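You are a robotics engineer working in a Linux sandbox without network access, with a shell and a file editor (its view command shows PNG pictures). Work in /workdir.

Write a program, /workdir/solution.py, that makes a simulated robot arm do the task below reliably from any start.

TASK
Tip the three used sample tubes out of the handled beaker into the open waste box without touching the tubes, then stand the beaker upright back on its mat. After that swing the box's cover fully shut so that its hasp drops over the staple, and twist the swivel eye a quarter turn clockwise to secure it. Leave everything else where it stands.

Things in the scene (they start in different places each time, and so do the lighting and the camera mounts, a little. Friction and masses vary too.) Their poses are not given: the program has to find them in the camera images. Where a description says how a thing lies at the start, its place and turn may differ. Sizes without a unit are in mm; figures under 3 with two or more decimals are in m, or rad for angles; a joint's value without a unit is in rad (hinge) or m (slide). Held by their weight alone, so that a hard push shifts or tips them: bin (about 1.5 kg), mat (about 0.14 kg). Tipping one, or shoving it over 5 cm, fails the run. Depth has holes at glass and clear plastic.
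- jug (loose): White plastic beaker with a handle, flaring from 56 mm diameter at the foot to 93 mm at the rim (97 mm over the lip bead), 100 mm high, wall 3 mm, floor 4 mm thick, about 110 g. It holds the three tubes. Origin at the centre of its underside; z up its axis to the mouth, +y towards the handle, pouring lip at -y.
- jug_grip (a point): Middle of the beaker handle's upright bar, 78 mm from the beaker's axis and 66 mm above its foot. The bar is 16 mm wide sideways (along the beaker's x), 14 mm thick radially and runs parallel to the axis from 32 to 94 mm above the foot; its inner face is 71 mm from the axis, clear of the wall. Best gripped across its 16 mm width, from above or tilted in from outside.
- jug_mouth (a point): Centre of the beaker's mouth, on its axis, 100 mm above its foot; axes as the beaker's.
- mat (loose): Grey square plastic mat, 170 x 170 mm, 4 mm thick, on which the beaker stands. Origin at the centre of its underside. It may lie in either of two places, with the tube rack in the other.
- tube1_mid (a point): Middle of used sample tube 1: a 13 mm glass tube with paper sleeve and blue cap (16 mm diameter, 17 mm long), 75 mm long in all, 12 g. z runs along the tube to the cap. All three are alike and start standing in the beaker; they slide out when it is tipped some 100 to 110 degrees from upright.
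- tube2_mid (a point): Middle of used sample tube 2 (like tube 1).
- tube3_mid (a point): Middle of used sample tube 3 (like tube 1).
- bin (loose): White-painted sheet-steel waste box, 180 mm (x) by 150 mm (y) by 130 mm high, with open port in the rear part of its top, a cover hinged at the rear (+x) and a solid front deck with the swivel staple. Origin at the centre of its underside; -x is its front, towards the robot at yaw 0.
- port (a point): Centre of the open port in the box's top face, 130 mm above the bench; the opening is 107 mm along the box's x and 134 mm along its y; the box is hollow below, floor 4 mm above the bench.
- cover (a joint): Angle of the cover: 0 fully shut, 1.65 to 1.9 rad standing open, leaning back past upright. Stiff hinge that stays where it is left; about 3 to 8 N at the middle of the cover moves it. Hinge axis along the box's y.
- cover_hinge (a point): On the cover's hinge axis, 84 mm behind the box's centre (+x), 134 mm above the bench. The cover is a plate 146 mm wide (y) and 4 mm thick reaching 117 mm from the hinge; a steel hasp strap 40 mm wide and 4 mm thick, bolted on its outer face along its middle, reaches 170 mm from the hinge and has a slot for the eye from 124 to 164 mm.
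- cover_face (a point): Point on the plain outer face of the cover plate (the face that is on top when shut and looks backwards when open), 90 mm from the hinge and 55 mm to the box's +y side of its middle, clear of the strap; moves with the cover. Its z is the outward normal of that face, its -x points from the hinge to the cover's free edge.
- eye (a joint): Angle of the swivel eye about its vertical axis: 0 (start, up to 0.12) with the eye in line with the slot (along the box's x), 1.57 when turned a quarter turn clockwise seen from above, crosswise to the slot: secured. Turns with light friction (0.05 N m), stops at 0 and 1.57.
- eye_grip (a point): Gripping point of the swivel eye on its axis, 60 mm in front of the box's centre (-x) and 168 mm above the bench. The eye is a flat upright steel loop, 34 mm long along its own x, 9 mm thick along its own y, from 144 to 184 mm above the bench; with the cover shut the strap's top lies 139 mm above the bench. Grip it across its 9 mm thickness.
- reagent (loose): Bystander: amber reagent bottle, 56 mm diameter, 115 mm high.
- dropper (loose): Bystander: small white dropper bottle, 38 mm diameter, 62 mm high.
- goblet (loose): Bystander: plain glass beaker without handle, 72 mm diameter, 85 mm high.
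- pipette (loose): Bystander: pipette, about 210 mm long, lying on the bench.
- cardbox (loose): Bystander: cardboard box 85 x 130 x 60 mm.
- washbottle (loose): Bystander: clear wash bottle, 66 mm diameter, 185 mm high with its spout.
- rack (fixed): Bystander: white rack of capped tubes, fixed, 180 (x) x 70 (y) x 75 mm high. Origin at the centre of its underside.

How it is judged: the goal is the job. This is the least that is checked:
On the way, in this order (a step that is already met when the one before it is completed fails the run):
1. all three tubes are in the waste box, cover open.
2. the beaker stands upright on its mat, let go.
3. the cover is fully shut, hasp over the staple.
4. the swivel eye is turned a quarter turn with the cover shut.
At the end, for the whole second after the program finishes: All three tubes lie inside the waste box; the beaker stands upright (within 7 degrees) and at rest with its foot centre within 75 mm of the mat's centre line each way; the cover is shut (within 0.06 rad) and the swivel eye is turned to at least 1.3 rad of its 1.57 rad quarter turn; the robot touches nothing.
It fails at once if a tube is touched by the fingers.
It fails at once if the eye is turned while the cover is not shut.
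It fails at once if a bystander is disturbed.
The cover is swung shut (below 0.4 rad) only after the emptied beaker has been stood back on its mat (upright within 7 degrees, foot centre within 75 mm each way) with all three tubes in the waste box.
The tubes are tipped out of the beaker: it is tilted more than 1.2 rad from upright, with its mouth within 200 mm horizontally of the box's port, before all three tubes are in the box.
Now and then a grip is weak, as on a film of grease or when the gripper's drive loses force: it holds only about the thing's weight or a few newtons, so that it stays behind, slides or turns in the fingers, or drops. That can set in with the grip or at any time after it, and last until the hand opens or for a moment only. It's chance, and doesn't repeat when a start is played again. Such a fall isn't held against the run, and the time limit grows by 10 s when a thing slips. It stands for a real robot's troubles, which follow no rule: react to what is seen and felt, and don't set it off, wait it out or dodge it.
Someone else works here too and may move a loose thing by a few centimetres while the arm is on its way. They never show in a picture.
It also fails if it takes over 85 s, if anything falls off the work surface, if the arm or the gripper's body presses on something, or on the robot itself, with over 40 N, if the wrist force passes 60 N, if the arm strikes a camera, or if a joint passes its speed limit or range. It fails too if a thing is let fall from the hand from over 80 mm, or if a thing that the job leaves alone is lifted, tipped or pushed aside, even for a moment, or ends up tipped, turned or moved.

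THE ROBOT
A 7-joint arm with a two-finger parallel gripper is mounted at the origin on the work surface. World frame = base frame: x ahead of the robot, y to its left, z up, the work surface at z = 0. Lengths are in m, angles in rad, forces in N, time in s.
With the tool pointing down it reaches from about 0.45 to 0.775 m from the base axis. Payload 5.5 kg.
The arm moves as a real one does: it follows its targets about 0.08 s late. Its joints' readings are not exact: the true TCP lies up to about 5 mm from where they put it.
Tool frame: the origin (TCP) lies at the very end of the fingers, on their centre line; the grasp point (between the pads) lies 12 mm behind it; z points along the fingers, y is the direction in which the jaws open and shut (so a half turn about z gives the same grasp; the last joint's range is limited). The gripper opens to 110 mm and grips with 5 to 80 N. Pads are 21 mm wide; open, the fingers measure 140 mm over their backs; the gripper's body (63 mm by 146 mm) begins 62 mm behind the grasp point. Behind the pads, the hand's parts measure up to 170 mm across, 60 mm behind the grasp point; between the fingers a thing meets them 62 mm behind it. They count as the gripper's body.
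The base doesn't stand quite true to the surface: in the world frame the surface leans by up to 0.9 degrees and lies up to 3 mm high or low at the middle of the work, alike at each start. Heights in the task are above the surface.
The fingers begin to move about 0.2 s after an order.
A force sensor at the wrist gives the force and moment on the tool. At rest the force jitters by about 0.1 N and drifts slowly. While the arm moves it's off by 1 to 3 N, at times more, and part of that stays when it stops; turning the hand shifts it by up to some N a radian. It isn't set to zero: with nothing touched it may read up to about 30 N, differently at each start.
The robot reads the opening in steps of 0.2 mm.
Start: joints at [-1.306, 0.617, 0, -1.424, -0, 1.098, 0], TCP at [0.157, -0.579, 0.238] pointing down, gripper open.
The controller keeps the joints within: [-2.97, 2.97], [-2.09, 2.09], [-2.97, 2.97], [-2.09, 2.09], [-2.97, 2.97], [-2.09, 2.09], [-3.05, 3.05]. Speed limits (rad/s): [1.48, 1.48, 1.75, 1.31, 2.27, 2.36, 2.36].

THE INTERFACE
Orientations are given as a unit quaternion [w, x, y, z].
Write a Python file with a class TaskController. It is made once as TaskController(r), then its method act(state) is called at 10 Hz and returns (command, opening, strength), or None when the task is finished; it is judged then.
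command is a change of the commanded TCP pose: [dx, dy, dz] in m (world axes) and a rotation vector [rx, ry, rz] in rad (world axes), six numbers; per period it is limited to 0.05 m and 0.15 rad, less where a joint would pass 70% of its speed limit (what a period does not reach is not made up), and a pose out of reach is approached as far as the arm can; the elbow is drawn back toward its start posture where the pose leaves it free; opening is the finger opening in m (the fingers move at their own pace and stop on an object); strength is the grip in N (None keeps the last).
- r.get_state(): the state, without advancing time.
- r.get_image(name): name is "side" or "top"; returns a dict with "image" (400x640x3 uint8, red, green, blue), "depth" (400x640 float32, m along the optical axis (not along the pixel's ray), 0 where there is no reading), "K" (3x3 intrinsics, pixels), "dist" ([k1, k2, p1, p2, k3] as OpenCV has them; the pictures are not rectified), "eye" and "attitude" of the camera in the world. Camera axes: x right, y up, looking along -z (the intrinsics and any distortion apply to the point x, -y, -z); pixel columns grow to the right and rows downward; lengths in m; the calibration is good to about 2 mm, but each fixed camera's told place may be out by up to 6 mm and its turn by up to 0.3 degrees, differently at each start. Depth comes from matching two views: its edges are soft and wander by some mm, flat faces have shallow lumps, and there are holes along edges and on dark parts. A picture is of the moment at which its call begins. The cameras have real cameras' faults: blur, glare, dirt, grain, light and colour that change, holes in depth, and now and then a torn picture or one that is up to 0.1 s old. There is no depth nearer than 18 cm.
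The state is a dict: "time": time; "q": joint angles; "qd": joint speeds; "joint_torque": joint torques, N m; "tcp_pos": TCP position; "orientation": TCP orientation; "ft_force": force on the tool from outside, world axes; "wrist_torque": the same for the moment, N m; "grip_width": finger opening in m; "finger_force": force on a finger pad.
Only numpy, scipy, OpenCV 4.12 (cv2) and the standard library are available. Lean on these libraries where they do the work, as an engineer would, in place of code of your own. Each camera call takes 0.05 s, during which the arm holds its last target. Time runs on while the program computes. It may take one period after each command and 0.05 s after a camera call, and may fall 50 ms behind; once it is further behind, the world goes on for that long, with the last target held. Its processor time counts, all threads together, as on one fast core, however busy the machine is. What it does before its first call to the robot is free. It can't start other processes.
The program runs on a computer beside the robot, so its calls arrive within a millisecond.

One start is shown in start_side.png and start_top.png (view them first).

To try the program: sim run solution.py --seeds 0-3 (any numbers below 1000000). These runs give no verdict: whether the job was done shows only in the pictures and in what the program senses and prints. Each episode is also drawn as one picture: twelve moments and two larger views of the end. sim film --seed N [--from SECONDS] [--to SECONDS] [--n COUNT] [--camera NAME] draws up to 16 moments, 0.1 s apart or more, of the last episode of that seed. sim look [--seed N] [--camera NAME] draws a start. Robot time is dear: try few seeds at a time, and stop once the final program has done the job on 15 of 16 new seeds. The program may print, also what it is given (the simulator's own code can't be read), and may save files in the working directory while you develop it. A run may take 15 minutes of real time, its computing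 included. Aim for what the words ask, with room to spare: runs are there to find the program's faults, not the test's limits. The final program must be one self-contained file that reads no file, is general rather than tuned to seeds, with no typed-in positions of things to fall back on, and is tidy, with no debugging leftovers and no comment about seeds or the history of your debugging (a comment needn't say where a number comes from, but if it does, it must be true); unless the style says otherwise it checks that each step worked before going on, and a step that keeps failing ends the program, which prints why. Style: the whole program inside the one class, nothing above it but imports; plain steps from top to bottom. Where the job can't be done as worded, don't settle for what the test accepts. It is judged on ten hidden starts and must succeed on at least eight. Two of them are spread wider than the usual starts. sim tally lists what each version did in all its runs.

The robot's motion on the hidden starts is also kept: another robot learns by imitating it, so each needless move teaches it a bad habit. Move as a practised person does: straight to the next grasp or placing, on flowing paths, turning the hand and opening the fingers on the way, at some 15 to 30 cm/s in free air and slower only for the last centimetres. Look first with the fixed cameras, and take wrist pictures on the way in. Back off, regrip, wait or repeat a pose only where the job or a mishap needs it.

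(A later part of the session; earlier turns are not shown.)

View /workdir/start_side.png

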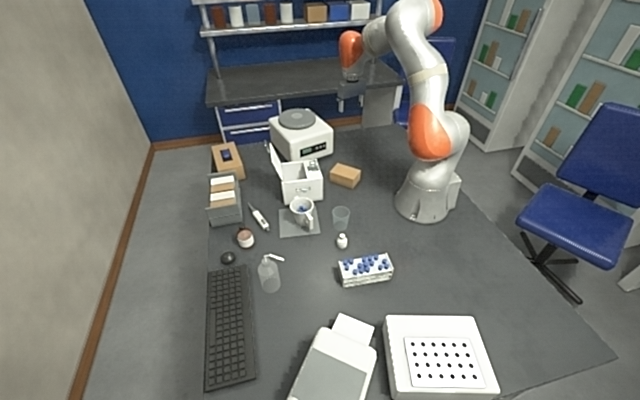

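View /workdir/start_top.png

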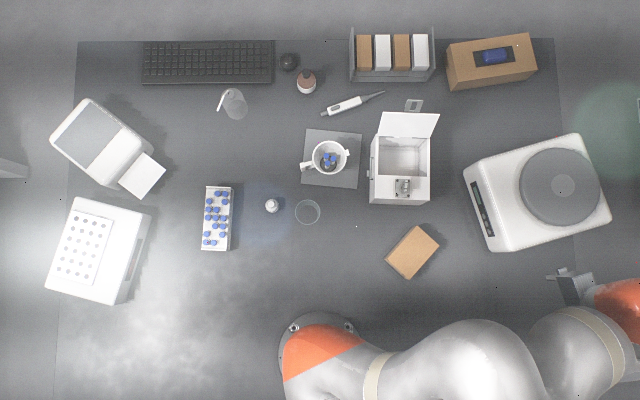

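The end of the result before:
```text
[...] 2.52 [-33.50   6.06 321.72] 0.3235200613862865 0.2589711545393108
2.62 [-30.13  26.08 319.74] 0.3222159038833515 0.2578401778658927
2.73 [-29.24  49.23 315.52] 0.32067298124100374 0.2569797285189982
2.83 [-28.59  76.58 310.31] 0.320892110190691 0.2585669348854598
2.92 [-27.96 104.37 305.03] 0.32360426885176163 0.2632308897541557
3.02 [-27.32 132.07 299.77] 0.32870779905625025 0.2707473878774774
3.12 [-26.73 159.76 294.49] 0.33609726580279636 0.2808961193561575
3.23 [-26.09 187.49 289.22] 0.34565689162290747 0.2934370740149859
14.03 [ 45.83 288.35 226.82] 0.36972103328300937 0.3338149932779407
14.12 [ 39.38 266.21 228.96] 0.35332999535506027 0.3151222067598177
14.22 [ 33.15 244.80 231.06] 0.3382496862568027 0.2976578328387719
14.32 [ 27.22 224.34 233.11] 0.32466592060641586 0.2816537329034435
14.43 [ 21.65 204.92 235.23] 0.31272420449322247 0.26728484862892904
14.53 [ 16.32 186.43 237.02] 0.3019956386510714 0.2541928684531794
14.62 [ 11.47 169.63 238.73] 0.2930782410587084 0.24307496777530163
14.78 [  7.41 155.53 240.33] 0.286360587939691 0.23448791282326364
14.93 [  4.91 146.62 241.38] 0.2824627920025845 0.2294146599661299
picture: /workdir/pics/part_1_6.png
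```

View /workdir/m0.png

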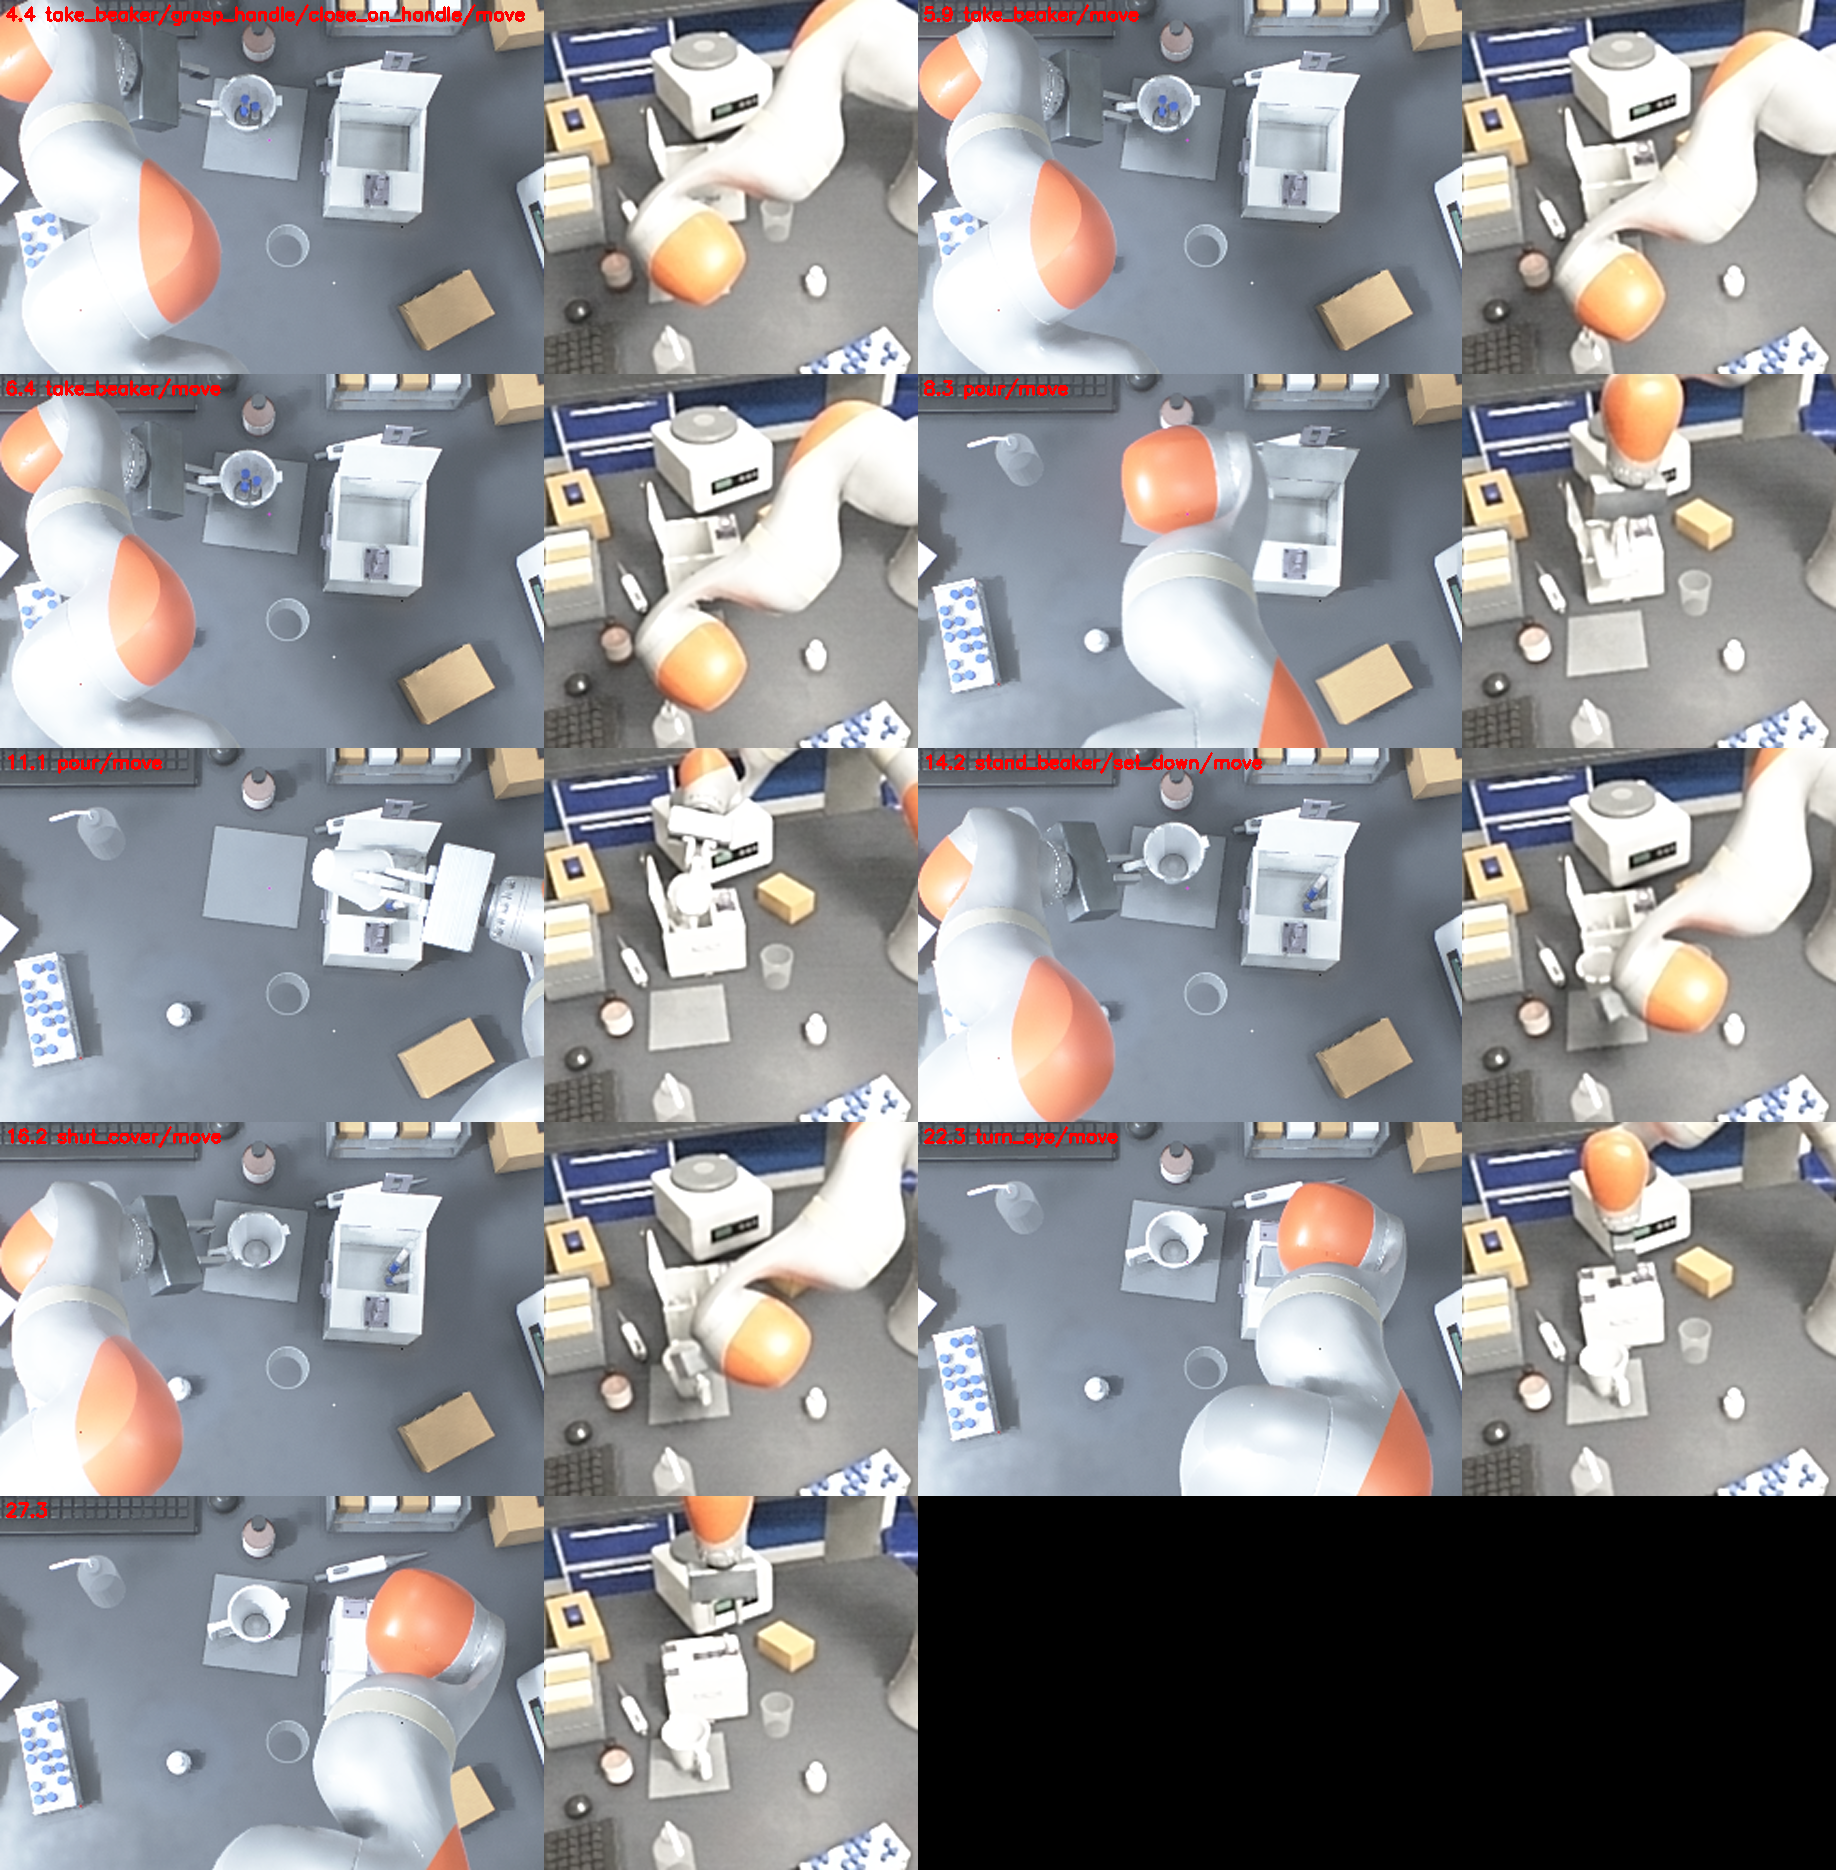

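```bash
cd /workdir; python3 - <<'E'
from ed import *
edit(('''        """A step could not be done."""
''','''        """A step could not be done."""

    class Dropped(Exception):
        """The beaker has left the fingers."""
'''),
("        self.steps = self.job()\n","        self.carrying = False\n        self.steps = self.job()\n"),
("""        plane = np.mean(list(planes.values()), 0)
        middle = plane @ (0.55, 0, 1)
        self.bench = frame(plane + (0, 0, np.clip(middle / 2, -0.003, 0.003) - middle))     # it is known to lie within 3 mm
""","""        # Mid-bench the surface is within 3 mm of zero, which is closer than the cameras can tell.
        slope_x, slope_y, _ = np.mean(list(planes.values()), 0)
        self.bench = frame((slope_x, slope_y, -0.55 * slope_x))
"""))
span("    def job(self):","    # ------------------------------------------------------------------ planning",'''    def job(self):
        self.survey()
        yield from self.swing_over_box()
        self.loaded = True
        for _ in self.attempts("the beaker does not end up empty and on its mat"):
            try:
                yield from self.take_beaker()
                if self.loaded:
                    yield from self.pour()
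                yield from self.stand_beaker()
            except self.Dropped:
                print("The beaker slipped out of the fingers.")
                yield from self.search_beaker()
            self.loaded = self.sees_tubes()
            if not self.loaded and max(abs(inv(self.mat) @ self.beaker)[:2, 3]) < 0.06:
                break
        yield from self.shut_cover()
        yield from self.turn_eye()
        print(f"Done at {self.state['time']:.1f} s.")

    def attempts(self, reason):
        """Count the tries of a step, and end the program if they run out."""
        yield from range(self.TRIES)
        raise self.Failed(reason)

    def survey(self):
        """Find the beaker, the box, the mat and whatever stands in the way."""
        for _ in self.attempts("the beaker, the waste box and the mat are not all in sight"):
            shots = {name: [self.r.get_image(name) for _ in range(3)] for name in ("top", "side")}
            self.level_cameras(shots)
            self.views = [self.view(name, taken) for name, taken in shots.items()]
            self.beaker = self.find_beaker()
            if self.beaker is not None:
                self.align_cameras()
                self.box, self.mat = self.find_box(), self.find_mat(self.beaker)
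                if self.box is not None and self.mat is not None:
                    break
        self.cover = self.cover_angle(self.box)
        self.map_obstacles()
        self.reach_error = np.zeros(3)
        self.sent = self.lead = self.tcp(self.state)
        self.trail = deque([self.lead] * 4, maxlen=4)

    def swing_over_box(self):
        """Carry the hand to a point above the box, higher than its open cover."""
        over = self.between(self.lead, self.beaker @ self.grip(0.4), 0.6)
        over[:3, 3] = self.apply(self.box, (-0.03, 0, 0.325))
        yield from self.move(over)

    def take_beaker(self):
        """Lift the beaker by its handle, with a grip that the arm can pour with."""
        self.opening = 0.05
        tilt, can_pour = self.choose_tilt()
        yield from self.move(self.raised(self.beaker @ self.grip(tilt), 0.15))
        yield from self.move(self.raised(self.beaker @ self.grip(tilt), 0.06), 0.2)
        for _ in self.attempts("the beaker cannot be lifted with a grip fit for pouring"):
            yield from self.look()
            seen = self.track_beaker(self.beaker)
            if seen is not None and seen is not self.beaker:
                self.beaker = seen
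                tilt, can_pour = self.choose_tilt()
                grasp = self.beaker @ self.grip(tilt)
                yield from self.move(self.raised(grasp, self.lead[2, 3] - grasp[2, 3]), 0.15)
            if (yield from self.lift_by_handle(tilt)):
                if can_pour or not self.loaded:
                    return
                # Too cramped here for a pouring grip: shift the beaker into the clear on its mat first.
                spot = self.choose_spot(self.grip(0.8))
                yield from self.move(self.raised(spot @ self.hold, 0.015), 0.15)
                yield from self.set_down(spot)
                tilt, can_pour = self.choose_tilt()

    def lift_by_handle(self, tilt):
        """Grip the handle and lift a little. Returns whether the beaker came along; if not, it is let go again."""
        self.hold = self.grip(tilt)
        grasp = self.beaker @ self.hold
        if (yield from self.move(grasp, 0.12, limit=8)):
            yield from self.settle()
            unloaded = self.state["wrist_torque"]
            yield from self.close(75)
        if not 0.012 < self.state["grip_width"] < 0.02:
            print("The fingers missed the handle.")
            yield from self.release()
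            yield from self.move(self.raised(grasp, 0.07), 0.15)
            yield from self.settle()
            return False
        yield from self.move(self.raised(grasp, 0.016), self.SLOW)
        moments = []
        for _ in range(2):
            yield from self.move(self.raised(self.lead, 0.006), self.SLOW)
            moments.append((self.state["wrist_torque"] - unloaded) @ grasp[:3, 1])
        lever = 0.07 + 0.25 * np.sin(tilt)
        if max(moments) > 0.55 * self.BEAKER_WEIGHT * lever and self.state["grip_width"] > 0.012:
            self.carrying = True
            return True
        print("The grip does not carry the beaker.")
        yield from self.move(grasp, self.SLOW, limit=8)
        yield from self.settle()
        yield from self.release()
        return False

    def pour(self):
        """Carry the beaker to the port, tip it until the tubes slide out, and tip it back."""
        start = self.pour_path()[0]
        yield from self.move(self.carry_pose(self.beaker, start))
        way = norm(start[:3, 3] - self.lead[:3, 3])
        if way > 0.12:
            yield from self.move(self.between(self.lead, start, 1 - 0.05 / way))
        for stage, turn in enumerate((1.1, 1.0, 1.0, 0.8, 0.6, 0.6)):
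            if stage < 3:
                yield from self.look()
                yield from self.check_hold()
                self.track_box()
                path = self.pour_path()
            yield from self.move(path[stage], 0.16, turn)
        yield from self.settle(3)
        yield from self.look()
        mat = self.find_mat(self.mat)
        self.mat = self.mat if mat is None else mat
        for pose in path[-2::-1]:
            yield from self.move(pose)

    def stand_beaker(self):
        """Stand the beaker on its mat, let go, and check it while setting off for the cover."""
        spot = self.choose_spot(self.hold)
        yield from self.move(self.carry_pose(spot, self.lead))
        yield from self.move(self.raised(spot @ self.hold, 0.05), 0.2)
        yield from self.look()
        if (yield from self.check_hold()):
            spot = self.choose_spot(self.hold)
        yield from self.move(self.raised(spot @ self.hold, 0.012), 0.13)
        yield from self.set_down(spot)
        yield from self.move(self.raised(self.lead, 0.15))
        self.opening = 0.0
        yield from self.move(self.behind_cover(0.1))
        yield from self.look()
        seen = self.track_beaker(self.beaker, 0)
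        if seen is None:
            yield from self.search_beaker()
        else:
            miss = seen[:3, 3] - self.beaker[:3, 3]
            if norm(miss) < 0.012:      # a small miss shows how far the arm and the cameras disagree
                self.reach_error = miss
            self.beaker = seen

    def set_down(self, spot):
        yield from self.move(spot @ self.hold, 0.05, limit=6)
        yield from self.settle()
        yield from self.release()
        self.beaker = self.pose((*spot[:2, 3], self.MAT_TOP), "z", self.yaw(spot))

    def check_hold(self):
        """If the beaker seems to have turned in the fingers, stop and measure it. Returns whether it has."""
        if self.seen_hold() is self.hold:
            return False
        yield from self.settle(1)
        yield from self.look()
        before, self.hold = self.hold, self.seen_hold()
        if self.hold is not before:
            print("The beaker has turned in the fingers.")
        return self.hold is not before

    def search_beaker(self):
        """Take the arm out of the cameras' way and find the beaker afresh."""
        self.opening = 0.05
        yield from self.move(self.raised(self.lead, 0.3 - self.lead[2, 3]))
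        yield from self.swing_over_box()
        yield from self.settle()
        for _ in self.attempts("the beaker is not standing upright anywhere in sight"):
            yield from self.look()
            seen = self.find_beaker()
            if seen is not None:
                self.beaker = seen
                return

    def shut_cover(self):
        """Push the strap over with the closed fingertips, and down until the cover is felt to seat."""
        self.opening, self.strength = 0.0, 40
        for _ in self.attempts("the cover does not shut"):
            self.track_box()
            yield from self.move(self.behind_cover(0.06), 0.2)
            yield from self.move(self.behind_cover(0), 0.2)
            yield from self.look()
            self.track_box()
            for angle in np.linspace(np.pi / 2, 0.045, 9):
                radius = np.interp(angle, (0, np.pi / 2), (0.108, 0.128))
                fingertips = self.apply(self.pose(self.HINGE, "y", angle), (-radius, 0, 0.005)) + (0.0105, 0, 0)
                if not (yield from self.move(self.over_box(fingertips), 0.14 if angle > 0.1 else 0.07, limit=20)):
                    break
            yield from self.settle()
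            seated = (yield from self.press(0.011, 6)) and self.lead[2, 3] < 0.147
            yield from self.look()
            self.cover = self.cover_angle(self.box)
            if seated and self.cover < 0.3:
                self.cover = 0.0
                return
            print("The cover has not seated.")
            yield from self.move(self.raised(self.lead, 0.05))
            yield from self.move(self.over_box((-0.02, 0.1, 0.29)))

    def turn_eye(self):
        """Grip the eye and turn it. Jaws that are still as narrow as the eye show that it has come along."""
        self.opening = 0.045
        angle = 0.06
        yield from self.move(self.raised(self.lead, 0.018), 0.06)
        for _ in self.attempts("the eye does not turn"):
            self.track_box()
            grasp = self.over_box((-0.06, 0, 0.158) - self.reach_error @ self.box[:3, :3])
            yield from self.move(grasp @ self.pose(angles=angle), 0.1, limit=15)
            yield from self.settle()
            yield from self.close(30)
            yield from self.move(grasp @ self.pose(angles=1.56), turn=1.3)
            yield from self.settle(1)
            width = self.state["grip_width"]
            yield from self.release()
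            if 0.006 < width < 0.0115:
                break
            print("The eye has not followed the fingers.")
            angle = np.interp(width, (0.009, 0.035), (1.56, 0.5)) if width > 0.006 else 0.06
            yield from self.look()
        yield from self.move(self.raised(self.lead, 0.06), 0.2)
        yield from self.settle()

''')
edit(('''    def choose_tilt(self):''','''    def behind_cover(self, aside):
        """The tool behind the open cover's strap, or some way to its +y side."""
        return self.over_box((self.HINGE[0] + 0.04 - 0.17 * min(np.cos(self.cover), 0), aside, 0.265))

    def carry_pose(self, spot, far_end):
        """The tool above a spot, so high that the beaker clears everything on a straight way to or from the far end."""
        way = far_end[:2, 3] - spot[:2, 3]
        offsets = self.obstacles[:, :2] - spot[:2, 3]
        share = np.clip(offsets @ way / (way @ way), 0, 0.6)
        passed = norm(offsets - share[:, None] * way, axis=1) < 0.075
        heights = (self.obstacles[:, 2] + 0.03 - 0.12 * share) / (1 - share)
        return self.raised(spot @ self.hold, min(heights[passed].max(initial=0.12), 0.25))

    def choose_tilt(self):'''),
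('''        for wanted in (0.025, 0.014):''','''        if not -1.0 < self.yaw(self.beaker) < 1.7:
            raise self.Failed("the beaker's handle points where the arm cannot take it")
        for wanted in (0.025, 0.014):'''))
span("    def choose_spot(","    def plan_pour(",'''    def choose_spot(self, hold):
        """A pose for the beaker on the mat, as central as room for the hand allows.

        A beaker that has turned far in the fingers is put down leaning a little, and rights itself when let go.
        """
        def spot(x, y, yaw, lean):
            return self.pose(self.apply(self.mat, (x, y, self.MAT_TOP + 0.028 * np.sin(lean))), "xz", (lean, yaw))

        def merit(candidate):
            x, y, yaw, lean = candidate
            hand = spot(*candidate) @ hold
            room = min(self.room_above(hand, near), 0.03) + min(self.joint_room(hand), 0)
            return room - 0.15 * np.hypot(x, y) - 0.006 * abs(yaw - 0.3) - 0.05 * lean

        near = self.obstacles[norm(self.obstacles - self.mat[:3, 3], axis=1) < 0.45]
        offsets = (0, -0.035, 0.035)
        leans = (0,) if -hold[2, 2] > np.cos(1.05) else (0, 0.2, 0.35)
        return spot(*max(product(offsets, offsets, (0.0, 0.3, 0.6, 0.9), leans), key=merit))

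    def pour_path(self):
        room, path = self.plan_pour(self.hold)
        if room <= 0:
            raise self.Failed("the arm has no room to tip the beaker over the box")
        return path

''')
span("        heights = (0.185,","        best = (-np.inf","""        rims = ((0.04, 0.185), (0.034, 0.163), (0.028, 0.145), (0.024, 0.131), (0.023, 0.123), (0.023, 0.12))
        near = (self.obstacles[:, 2] > 0.12) & (norm(self.obstacles - self.box[:3, 3], axis=1) < 0.5)
        obstacles = np.vstack([self.obstacles[near], self.apply(self.box, self.box_surface())])
""")
edit(("for tip, height in zip(tips[::-1], heights[::-1]):","for tip, (y, z) in zip(tips[::-1], rims[::-1]):"),
("(0.024 - 0.03 * heading, 0.036, height)","(0.025, y, z)"),
("over the port's +y end, and","into the port from its +y side, and"),
('''to the nearest obstacle point."""''','''to the nearest obstacle point or the bench."""'''),
("        return np.min([body, flange, wrist], initial=1.0)\n","""        height = min(self.apply(hand, [(0.032, 0, -0.074), (-0.032, 0, -0.074), (0, 0, -self.HAND)])[:, 2] - (0, 0, 0.085))
        return np.min([body, flange, wrist], initial=height)
"""),
('''    def tcp(self):
        return inv(self.bench) @ self.from_quaternion(self.state["tcp_pos"], self.state["orientation"])''','''    def tcp(self, state):
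        return inv(self.bench) @ self.from_quaternion(state["tcp_pos"], state["orientation"])'''),
("self.shifted(self.tcp(), ","self.shifted(self.tcp(self.state), "),
("self.raised(self.tcp(), rise)","self.raised(self.tcp(self.state), 0.001)"),
("def halt(self, rise)","def halt(self)"),("self.halt(0.002)","self.halt()"),
("        self.trail.append(self.lead)\n","""        if self.carrying and self.state["grip_width"] < 0.008:
            self.carrying = False
            raise self.Dropped
        self.trail.append(self.lead)
"""),
('''turn=1.1):
        """Lead the tool to a pose. The next move flows on from it unless settle() comes between."""
''','''turn=1.1, limit=np.inf):
        """Lead the tool to a pose. The next move flows on from it unless settle() comes between.

        Stops short and returns False if the force on the tool changes by more than the limit.
        """
        zero = self.state["ft_force"]
'''),
("""            yield from self.tick()

    def settle""","""            yield from self.tick()
            if norm(self.state["ft_force"] - zero) > limit:
                self.halt()
                return False
        return True

    def settle"""),
("""        self.opening = 0.045
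        for _ in range(10):""","""        self.opening, self.carrying = 0.05, False
        for _ in range(10):"""),
("depth / 0.0005","depth / 0.0004"),("self.lead, -0.0005)","self.lead, -0.0004)"),
("    TRIES = 3\n","    TRIES = 4\n"),
("    MAT_TOP = 0.004\n","    MAT_TOP = 0.004\n    BEAKER_WEIGHT = 1.1\n"),
("""        top = self.r.get_image("top")
        yield from self.tick()
        side = self.r.get_image("side")
        self.views = [self.view("top", [top]), self.view("side", [side])]
""","""        top = self.view("top", [self.r.get_image("top")])
        yield from self.tick()
        self.views = [top, self.view("side", [self.r.get_image("side")])]
"""),
("""        return dict(camera, depth=depth, colour=colour, grey=grey, cloud=cloud.compress(depth.ravel() > 0, 0))
""","""        return dict(camera, depth=depth, nearest=cv2.erode(depth, None), colour=colour, grey=grey,
                    cloud=cloud.compress(depth.ravel() > 0, 0), hand=self.tcp(self.state))
"""))
span("    def find_beaker(","    def find_box(",'''    @staticmethod
    def beaker_surface():
        """Points on the beaker's wall and handle."""
        height, turn = np.mgrid[0.025:0.1:0.0115, 0:2 * np.pi:np.pi / 12].reshape(2, -1)
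        radius = 0.0265 + 0.185 * height
        handle = [(0, y, 0.09) for y in np.arange(0.055, 0.08, 0.005)] + [(0, 0.082, z) for z in np.arange(0.04, 0.09, 0.008)]
        return np.vstack([np.c_[radius * np.cos(turn), radius * np.sin(turn), height], handle])

    def box_surface(self):
        """Points on the box's walls, deck and eye, and on the cover and its strap."""
        along, across, up = np.linspace(-88, 88, 12), np.linspace(-73, 73, 10), (30, 60, 90, 120)
        cover = np.vstack([self.block(np.linspace(-117, -15, 7), across, (-1,)),
                           self.block((-170, -150, -130), (-20, 0, 20), (3,))])
        return np.vstack([self.block(along, (-74, 74), up), self.block((-89, 89), across, up),
                          self.block((-84, -66, -48, -30), across, (130,)), self.block((-75, -60, -45), (0,), (184,)),
                          self.apply(self.pose(self.HINGE, "y", self.cover), cover)])

    def find_beaker(self):
        """The upright beaker, found as a free-standing ring in the depth and refined on its outline, or None."""
        radius = np.hypot(*np.mgrid[-16:17, -16:17]) * self.CELL
        ring = self.coverage(self.layer(0.06, 0.11), abs(radius - 0.041) < 0.006)
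        score, x, y = self.peak(ring - self.coverage(self.layer(0.06, 0.16), abs(radius - 0.068) < 0.008))
        parts = self.beaker_parts()
        centre = self.fit(self.views, self.pose((x, y, self.MAT_TOP)), parts[:1], 0.012, 0)[:3, 3]
        x, y, _ = (self.points(0.055, 0.105) - centre).T
        bearings = np.arctan2(-x, y)[abs(np.hypot(x, y) - 0.073) < 0.012]
        yaws = np.arange(-np.pi, np.pi, 0.03)
        yaw = yaws[np.exp(60 * (np.cos(bearings[:, None] - yaws) - 1)).sum(0).argmax()]
        beaker = self.fit(self.views, self.pose(centre, "z", yaw), parts, 0.003, 0.18)
        agreement = sum(self.agreement(view, self.apply(beaker, self.beaker_surface())) for view in self.views)
        self.dbg = (score, agreement)
        return beaker if score > 0.5 and agreement > 0.35 else None

    def track_beaker(self, expected, tolerance=0.006):
        """The upright beaker near a pose: that very pose if it is within the tolerance, None if it isn't seen."""
        seen, best, before = self.search([expected] * 2, self.beaker_surface(), 0.05, 0.2)
        self.dbg = (best, before)
        if best < 0.2:
            return None
        seen = self.fit(self.views, expected @ self.pose(seen[:3, 3]), self.beaker_parts(), 0.007, 0.3)
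        moved = norm(self.apply(seen, self.HANDLE) - self.apply(expected, self.HANDLE))
        return seen if moved >= tolerance else expected

    def seen_hold(self):
        """The tool's pose on the beaker as the latest pictures show it: self.hold unless it has clearly turned."""
        pivot = self.pose((0, 0, -0.012), "x", np.pi / 2)
        surface = self.apply(inv(self.hold @ pivot), self.beaker_surface())
        slip, best, before = self.search([view["hand"] @ pivot for view in self.views], surface, 0.02, 1.4)
        self.dbg = (best, before, self.yaw(slip))
        if abs(self.yaw(slip)) < 0.15 or best < max(before, 0) + 0.15:
            return self.hold
        return self.hold @ pivot @ inv(pivot @ slip)

    def sees_tubes(self):
        """Whether blue caps show through the mouth of the standing beaker."""
        x, y = np.mgrid[-0.04:0.04:0.003, -0.04:0.04:0.003].reshape(2, -1)
        mouth = self.apply(self.beaker, np.c_[x, y, np.full_like(x, 0.1)][np.hypot(x, y) < 0.039])
        caps = 0
        for view in self.views:
            pixels, distance = self.project(view, mouth)
            depth = self.sample(view["depth"], pixels)
            red, _, blue = cv2.split(cv2.blur(view["colour"], (3, 3)))
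            blueness = self.sample((blue - red) / (blue + red + 10), pixels)[depth > distance - 0.015]
            if len(blueness) > 100:
                caps += np.sum(blueness > np.median(blueness) + 0.1)
        self.dbg = caps
        return caps > 8

''')
span('''        if score < 0.45:
            raise self.Failed("no waste box''',"    def cover_angle(",'''        rough = self.pose((x, y, 0), "z", yaw)
        return self.fit_box(rough, self.cover_angle(rough)) if score > 0.45 else None

    def fit_box(self, box, cover):
        plate = self.apply(box @ self.pose(self.HINGE, "y", cover), self.block((-117, 0), (-73, 73), (-3, 1)))
        return self.fit(self.views, box, [self.block((-90, 90), (-75, 75), (0, 130))], 0.006, 0.06, [plate])

    def track_box(self):
        """Follow the box if the latest pictures show that it has been moved."""
        shift, best, before = self.search([self.box] * 2, self.box_surface(), 0.05, 0.2)
        self.dbg = (best, before)
        if best > max(before, 0) + 0.08:
            self.box = self.fit_box(self.box @ shift, self.cover)

''')
span("    def find_mat(","        axis = np",'''    def find_mat(self, near):
        """The mat: the square around a place whose four edges all stand out from the bench, or None."""
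''')
edit(("""        self.mat_score = score
        return self.pose((x, y, 0), "z", yaw)
""","""        return self.pose((x, y, 0), "z", yaw) if score > 2 else None
"""),
('rim in the depth and refined on its outline."""','rim in the depth and refined on its outline, or None."""'),
("0.012, 0.04)[0] for","0.012, 0.04) for"),("0.003, 0.1)[0]","0.003, 0.1)"),
('''on edges of the pictures.

        Returns the pose and the share of the silhouette that lies on an edge.
        """''','''on edges of the pictures."""'''),
("                return pose, 0.0\n","                break\n"),
("return pose, np.mean(contrast[best] > 0.3)","return pose"),
("""            x, y, angle = np.array(list(product(steps * shift, steps * shift, np.unique(steps * turn)))).T[..., None]
""","""            moves = np.array(list(product(steps * shift, steps * shift, np.unique(steps * turn))))
"""),
("""                u, v, w = self.apply(inv(pose), points).T
                tried = np.stack([u * np.cos(angle) - v * np.sin(angle) + x, u * np.sin(angle) + v * np.cos(angle) + y, w + 0 * x], -1)
                pixels = self.project(view, self.apply(pose, tried))[0]
""","""                pixels = self.project(view, self.placements(pose, self.apply(inv(pose), points), moves))[0]
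"""),
("""            best = contrast.sum(1).argmax()
            pose = pose @ self.pose((x[best, 0], y[best, 0], 0), "z", angle[best, 0])
""","""            x, y, angle = moves[contrast.sum(1).argmax()]
            pose = pose @ self.pose((x, y, 0), "z", angle)
"""),
("    def outline(",'''    def agreement(self, view, points):
        """How well surface points match the depth: those met count for, those seen through against, hidden ones not at all."""
        pixels, distance = self.project(view, points)
        met = np.maximum(1 - ((self.sample(view["depth"], pixels) - distance) / 0.016) ** 2, 0)
        return np.mean(met - (self.sample(view["nearest"], pixels) > distance + 0.015), -1)

    def search(self, frames, surface, shift, turn):
        """Slide and turn a surface in its frame's xy plane to match the depth; each view has its own frame.

        Returns the best move, its agreement, and the agreement without a move.
        """
        def score(moves):
            return sum(self.agreement(view, self.placements(frame, surface, moves)) for view, frame in zip(self.views, frames))

        best = np.zeros(3)
        for reach, sweep, step in ((shift, turn, 0.01), (0.006, 0.06, 0.003)):
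            slides = np.arange(-reach, reach + 1e-6, step)
            moves = best + list(product(slides, slides, np.arange(-sweep, sweep + 1e-6, 10 * step)))
            scores = score(moves)
            best = moves[scores.argmax()]
        return self.pose((*best[:2], 0), "z", best[2]), scores.max(), score(np.zeros((1, 3)))[0]

    def outline('''),
("""        local = (points - view["mount"][:3, 3]) @ (view["mount"][:3, :3] @ view["K"].T)
        return np.float32(local[..., :2] / local[..., 2:]), local[..., 2]
""","""        matrix = view["K"] @ inv(view["mount"])[:3]
        local = cv2.transform(np.float32(points).reshape(1, -1, 3), matrix).reshape(points.shape) if points.size else points
        return local[..., :2] / local[..., 2:], local[..., 2]
"""),
("""    @staticmethod
    def yaw(""",'''    def placements(self, frame, points, moves):
        """Points of a frame after each of many moves (x, y, angle) in its xy plane."""
        angles, which = np.unique(moves[:, 2], return_inverse=True)
        turned = np.float32([self.apply(frame @ self.pose(angles=angle), points) for angle in angles])
        return turned[which] + np.float32(moves[:, None, :2] @ frame[:3, :2].T)

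    @staticmethod
    def yaw('''))
E
cat > a.py <<'E'
from L import *
import time,u
def views(c,L,k):
    V=[]
    for v,e in zip(L[k]['views'],(L[max(k-1,0)],L[k])):
        col=np.float32(v['colour']);K=v['K'];y,x=np.mgrid[:400,:640];d=v['depth']
        P=T.apply(v['mount'],np.dstack([(x-K[0,2])/K[0,0]*d,(y-K[1,2])/K[1,1]*d,d])[d>0])
        V.append(dict(v,colour=col,grey=cv2.GaussianBlur(cv2.cvtColor(col,cv2.COLOR_RGB2GRAY),(0,0),.7),nearest=cv2.erode(d,None),cloud=P,hand=tcp(e)))
    c.views=V
if __name__=='__main__':
  rng=np.random.default_rng(0)
  def off():
    a=rng.uniform(0,6.28);return T.pose((.028*np.cos(a),.028*np.sin(a),0),'z',rng.uniform(-.12,.12))
  E=lambda a,b:None if a is None else np.round(T.difference(b,a)[[0,1,5]]*1e3).astype(int)
  for i in sys.argv[1:]:
    L=load(i);c=T(None)
    for k,e in enumerate(L):
        if 'views' not in e: continue
        views(c,L,k);c.cover=L[0]['cover'] if 'eye' not in e['ph'] and e['ph'] else 0;B=e['box']
        t=time.process_time();c.box=B;c.track_box();s='%s %4.1f %-12s box %s %d'%(i,e['time'],e['ph'][:12],np.array(c.dbg),c.box is B);t=time.process_time()-t
        c.box=B@off();c.track_box();s+=' %s %.2f'%(E(c.box,B),t)
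        if 14<e['grip_width']*1e3<17:
            c.hold=e['hold'];t=time.process_time();c.seen_hold();s+=' HOLD %s %.2f'%(np.array(c.dbg),time.process_time()-t)
            pv=T.pose((0,0,-.012));c.hold=e['hold']@pv@T.pose(axes='y',angles=.35)@inv(pv);c.seen_hold();s+=' %s'%np.array(c.dbg)
        else:
            J=(L[0] if e['time']<7 else L[-1])['beaker'];s+=' JUG %s %s %s'%(E(c.track_beaker(J,0),J),np.array(c.dbg),E(c.track_beaker(J@off()),J));c.beaker=J;c.sees_tubes();s+=' caps %d'%c.dbg
        print(s)
  class Rb:
    def __init__(s,d): s.d=d;s.k={'top':0,'side':0}
    def get_image(s,n): s.k[n]+=1;return s.d[n][s.k[n]%3]
  for i in range(24):
    d=u.load(i);c=T(Rb(d));c.state=d['st'];c.survey();c.find_beaker();f=np.array(c.dbg);V=c.views;o=[]
    for v in V: c.views=[v];c.sees_tubes();o.append(int(c.dbg))
    a,ok=c.choose_tilt();print(i,f,o,a,ok,'%.3f'%c.plan_pour(c.grip(a if ok else .8))[0])
E
export OMP_NUM_THREADS=1 OPENBLAS_NUM_THREADS=1; python3 a.py 0 1 2 3 4 5 6
```

```text
0  0.0 swing_past_b box [0.86 0.72] 0 [0 0 1] 0.04 JUG [0 0 0] [1.00 0.84] [0 0 1] caps 144
0  5.2 take_beaker/ box [0.78 0.74] 1 [0 0 6] 0.02 JUG [ 1 -1  0] [0.88 0.76] [ 1 -1  5] caps 122
0  6.8 take_beaker/ box [0.82 0.68] 0 [0 0 1] 0.04 HOLD [0.92 0.88 0.03] 0.02 [ 0.94  0.30 -0.33]
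0 12.4 pour/move    box [0.65 0.58] 1 [-1  0 -6] 0.03 HOLD [0.73 0.49 0.06] 0.02 [ 0.72  0.26 -0.36]
0 16.6 stand_beaker box [0.78 0.72] 1 [0 0 5] 0.02 HOLD [1.12 1.11 0.00] 0.02 [ 1.12  0.15 -0.30]
0 18.6 shut_cover/m box [0.83 0.70] 0 [0 0 5] 0.04 JUG [0 0 0] [1.08 0.86] [ 0  0 10] caps 0
0 24.8 turn_eye/mov box [0.44 0.38] 1 [ 2 -1  8] 0.02 JUG [0 1 0] [1.02 0.88] [ 0  0 -7] caps 0
0 29.6              box [0.54 0.47] 1 [-5  3  2] 0.02 JUG [0 1 0] [1.08 0.91] [  0   1 -11] caps 0
1  0.0 swing_past_b box [0.81 0.75] 1 [ 0  0 -1] 0.03 JUG [0 0 0] [0.81 0.76] [0 0 3] caps 234
1  5.6 take_beaker/ box [0.75 0.68] 1 [0 0 0] 0.03 JUG [0 0 0] [0.56 0.49] [0 0 3] caps 93
1  7.1 take_beaker/ box [0.74 0.62] 0 [-1  0 -2] 0.04 HOLD [ 0.57  0.51 -0.17] 0.02 [ 0.56  0.21 -0.53]
1  7.6 take_beaker/ box [0.73 0.65] 1 [0 0 0] 0.02 HOLD [ 0.59  0.57 -0.03] 0.02 [ 0.60  0.21 -0.44]
1 10.4 pour/move    box [0.53 0.46] 1 [ 0  1 -1] 0.03 HOLD [0.34 0.20 0.04] 0.02 [ 0.33 -0.05 -0.30]
1 13.1 pour/move    box [0.62 0.61] 1 [ 0  0 -3] 0.02 HOLD [ 0.72  0.48 -0.06] 0.02 [ 0.71  0.10 -0.37]
1 17.0 stand_beaker box [0.70 0.67] 1 [ 0  0 -2] 0.03 HOLD [0.83 0.75 0.00] 0.02 [ 0.82  0.10 -0.30]
1 19.0 shut_cover/m box [0.75 0.69] 1 [ 0  0 -3] 0.02 JUG [0 0 0] [0.84 0.77] [ 0  0 -4] caps 0
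1 26.1 turn_eye/mov box [0.47 0.42] 1 [ -2   0 -13] 0.02 JUG [  0   0 -17] [0.89 0.80] [  0   0 -13] caps 0
1 31.1              box [0.59 0.50] 0 [-6 -2 -6] 0.03 JUG [  0   0 -17] [0.89 0.75] [  0   0 -17] caps 0
2  0.0 swing_past_b box [0.84 0.83] 1 [ 0  0 -2] 0.02 JUG [0 0 0] [0.88 0.78] [0 0 9] caps 187
2  5.1 take_beaker/ box [0.76 0.71] 1 [0 0 1] 0.03 JUG [1 0 0] [0.55 0.49] [1 0 3] caps 73
2  6.6 take_beaker/ box [0.80 0.74] 1 [0 0 1] 0.02 HOLD [0.58 0.57 0.06] 0.02 [ 0.59  0.20 -0.27]
2  9.9 take_beaker/ box [0.72 0.72] 1 [ 0  0 -1] 0.03 HOLD [ 0.84  0.82 -0.06] 0.02 [ 0.85  0.23 -0.40]
2 10.4 take_beaker/ box [0.78 0.78] 1 [0 0 2] 0.03 HOLD [ 0.89  0.88 -0.06] 0.02 [ 0.89  0.27 -0.40]
2 12.8 pour/move    box [0.60 0.51] 0 [ 0 -1 -1] 0.04 HOLD [0.31 0.18 0.07] 0.02 [ 0.29  0.05 -0.43]
2 15.6 pour/move    box [0.64 0.63] 1 [0 0 2] 0.02 HOLD [0.75 0.54 0.07] 0.02 [ 0.74  0.09 -0.26]
2 19.4 stand_beaker box [0.74 0.69] 1 [ 0  0 -1] 0.03 HOLD [ 0.88  0.73 -0.07] 0.02 [ 0.84  0.25 -0.44]
2 21.4 shut_cover/m box [0.87 0.77] 0 [ 0  0 -1] 0.04 JUG [  2   0 -33] [0.86 0.77] [  2   0 -26] caps 0
2 28.1 turn_eye/mov box [0.46 0.42] 1 [0 1 3] 0.03 JUG [  2   0 -33] [0.91 0.80] [  2   0 -31] caps 0
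2 33.1              box [0.57 0.49] 0 [  2   5 -37] 0.04 JUG [  2   0 -33] [0.87 0.76] [  1   0 -30] caps 0
3  0.0 swing_past_b box [0.73 0.66] 1 [ 0  0 -2] 0.03 JUG [0 0 0] [0.96 0.93] [ 0  0 -4] caps 176
3  5.3 take_beaker/ box [0.70 0.64] 1 [ 0  0 -3] 0.03 JUG [ 0 -1 17] [0.36 0.33] [ 0  0 10] caps 49
3 10.1 take_beaker/ box [0.68 0.66] 1 [ 0  0 -3] 0.02 JUG [0 0 0] [0.73 0.61] [ 0  0 -6] caps 140
3 10.6 take_beaker/ box [0.73 0.69] 1 [ 0  0 -4] 0.02 JUG [0 0 0] [0.79 0.72] [0 0 2] caps 151
3 14.8 pour/move    box [ 0.44 -0.23] 0 [-15  20   3] 0.04 JUG [0 0 0] [0.92 0.87] [0 0 3] caps 172
3 17.6 pour/move    box [ 0.69 -0.12] 0 [-13  21  -4] 0.04 JUG [0 0 0] [0.82 0.77] [0 0 3] caps 165
3 21.4 stand_beaker box [ 0.71 -0.17] 0 [-12  21  -3] 0.04 JUG [0 0 0] [0.89 0.84] [0 0 3] caps 145
3 23.5 shut_cover/m box [0.76 0.62] 0 [0 0 3] 0.04 JUG [0 0 0] [0.87 0.86] [ 0  0 -4] caps 134
3 30.7 turn_eye/mov box [0.53 0.50] 1 [-1  0 -3] 0.03 JUG [0 0 0] [0.89 0.83] [ 0  0 -2] caps 138
3 35.7              box [0.61 0.59] 1 [-2  0  1] 0.02 JUG [0 0 0] [0.94 0.90] [0 0 1] caps 161
4  0.0 swing_past_b box [0.76 0.68] 0 [ 0  0 -4] 0.04 JUG [0 0 0] [0.92 0.84] [ 0  0 -4] caps 205
4  5.2 take_beaker/ box [0.48 0.43] 1 [ 1  0 15] 0.03 JUG [ 0  0 17] [0.50 0.34] [ 1  0 12] caps 74
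4 12.3 take_beaker/ box [0.76 0.65] 0 [0 0 0] 0.04 JUG [-13  -3 167] [0.86 0.13] [-13  -3 169] caps 185
4 20.6 take_beaker/ box [0.75 0.71] 1 [ 0 -1 -1] 0.02 JUG [-13  -3 167] [0.89 0.11] [-13  -3 165] caps 201
4 21.1 take_beaker/ box [0.72 0.67] 1 [ 0 -1 -2] 0.03 JUG [-13  -3 167] [0.88 0.16] [-13  -3 161] caps 177
4 23.3 pour/move    box [0.68 0.60] 0 [ 0 -1 -1] 0.04 JUG [-13  -3 183] [0.87 0.03] [-13  -3 184] caps 178
4 26.4 pour/move    box [0.67 0.67] 1 [0 0 3] 0.02 JUG [-13  -3 167] [0.80 0.14] [-13  -3 165] caps 187
4 30.5 stand_beaker box [0.70 0.65] 1 [ 0 -1 -3] 0.03 JUG [-13  -3 183] [0.89 0.22] [-13  -3 194] caps 165
4 32.6 shut_cover/m box [0.70 0.62] 1 [ 0 -1  0] 0.03 JUG [0 0 0] [0.81 0.69] [ 0  0 -2] caps 141
4 39.3 turn_eye/mov box [0.55 0.48] 1 [ 1 -1  4] 0.02 JUG [0 0 0] [0.78 0.72] [0 0 4] caps 149
4 44.3              box [0.67 0.64] 1 [ -3   0 -17] 0.03 JUG [0 0 0] [0.83 0.74] [0 0 2] caps 158
5  0.0 swing_past_b box [0.77 0.77] 1 [0 0 1] 0.02 JUG [0 0 0] [0.94 0.87] [0 0 8] caps 126
5  4.4 take_beaker/ box [0.54 0.53] 1 [ 0  0 10] 0.03 JUG [0 0 0] [0.46 0.43] [ 0 -1 10] caps 70
5  5.9 take_beaker/ box [0.60 0.58] 1 [0 1 9] 0.03 HOLD [0.50 0.49 0.03] 0.02 [ 0.50  0.04 -0.30]
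5  6.4 take_beaker/ box [0.67 0.63] 1 [ 0  1 11] 0.02 HOLD [0.40 0.35 0.04] 0.02 [ 0.41  0.03 -0.30]
5  8.3 pour/move    box [0.59 0.51] 0 [0 1 7] 0.03 HOLD [0.16 0.11 0.30] 0.01 [ 0.16  0.07 -0.20]
5 11.1 pour/move    box [0.58 0.52] 1 [ 0  1 12] 0.02 HOLD [ 0.61  0.60 -0.03] 0.01 [ 0.60  0.15 -0.37]
5 14.2 stand_beaker box [0.54 0.54] 1 [1 0 2] 0.02 HOLD [0.51 0.47 0.04] 0.02 [ 0.50  0.14 -0.36]
5 16.2 shut_cover/m box [0.52 0.50] 1 [0 0 3] 0.02 JUG [0 0 0] [0.71 0.67] [0 0 1] caps 0
5 22.3 turn_eye/mov box [0.41 0.38] 1 [-1  0  0] 0.02 JUG [0 1 0] [1.07 0.91] [ 0  1 -1] caps 0
5 27.3              box [0.50 0.50] 1 [-5 -3  8] 0.02 JUG [0 1 0] [0.98 0.85] [0 1 8] caps 0
6  0.0 swing_past_b box [0.76 0.76] 1 [0 0 0] 0.03 JUG [0 0 0] [0.99 0.87] [0 0 8] caps 202
6  4.9 take_beaker/ box [0.64 0.63] 1 [-1  0  4] 0.03 JUG [ 1  0 17] [0.49 0.45] [1 0 9] caps 68
6  6.4 take_beaker/ box [0.68 0.65] 1 [0 0 3] 0.02 HOLD [ 0.58  0.54 -0.04] 0.02 [ 0.58 -0.08 -0.40]
6  6.9 take_beaker/ box [0.71 0.69] 1 [-1  0  4] 0.02 HOLD [ 0.56  0.50 -0.07] 0.02 [ 0.56 -0.03 -0.46]
6  9.7 pour/move    box [0.53 0.42] 0 [-1  0  1] 0.03 HOLD [0.32 0.19 0.13] 0.02 [ 0.32  0.05 -0.23]
6 12.4 pour/move    box [0.59 0.58] 1 [-1  0  7] 0.02 HOLD [ 0.60  0.57 -0.06] 0.02 [ 0.60  0.17 -0.27]
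6 16.0 stand_beaker box [0.70 0.65] 1 [-1  0  4] 0.02 HOLD [0.98 0.65 0.04] 0.02 [ 0.99  0.04 -0.33]
6 18.0 shut_cover/m box [0.67 0.65] 1 [-1  0  1] 0.02 JUG [0 0 0] [0.78 0.67] [ 0  0 -3] caps 0
6 24.8 turn_eye/mov box [0.45 0.45] 1 [-1 -1 -1] 0.02 JUG [  0   0 -17] [0.90 0.81] [  0   0 -31] caps 0
6 29.8              box [0.59 0.57] 1 [-4 -2  6] 0.02 JUG [  0   0 -17] [0.97 0.85] [ -1   0 -26] caps 0
0 [0.88 0.85] [50, 93] 0.8 True 0.026
1 [0.88 0.72] [100, 133] 0.6 True 0.022
2 [0.88 0.99] [91, 85] 0.4 False 0.033
3 [0.87 0.75] [102, 84] 0.2 False 0.042
4 [0.80 0.86] [91, 35] 0.8 True 0.038
5 [0.83 0.81] [100, 105] 0.0 False 0.043
6 [0.86 0.87] [98, 105] 0.8 True 0.040
7 [0.82 0.83] [96, 71] 0.8 True 0.047
8 [0.88 0.69] [98, 65] 0.0 False 0.030
9 [0.86 0.82] [77, 74] 0.8 True 0.028
10 [0.86 0.85] [98, 61] 0.8 True 0.050
11 [0.78 0.72] [59, 59] 0.8 True 0.037
12 [0.87 0.89] [103, 95] 0.0 False 0.033
13 [0.88 0.88] [82, 95] 0.8 True 0.027
14 [0.84 0.72] [92, 69] 0.8 True 0.024
15 [0.81 0.60] [109, 77] 0.8 True 0.038
16 [0.85 0.75] [106, 40] 0.8 True 0.029
17 [0.85 0.70] [111, 65] 0.8 True 0.025
18 [0.80 0.73] [98, 64] 0.6 False 0.028
19 [0.82 0.62] [91, 84] 0.8 True 0.035
20 [0.80 0.51] [94, 0] 0.8 True 0.035
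21 [0.88 0.78] [78, 72] 0.0 False 0.028
22 [0.84 0.85] [96, 86] 0.8 True 0.026
23 [0.85 0.79] [102, 110] 0.8 True 0.033
```

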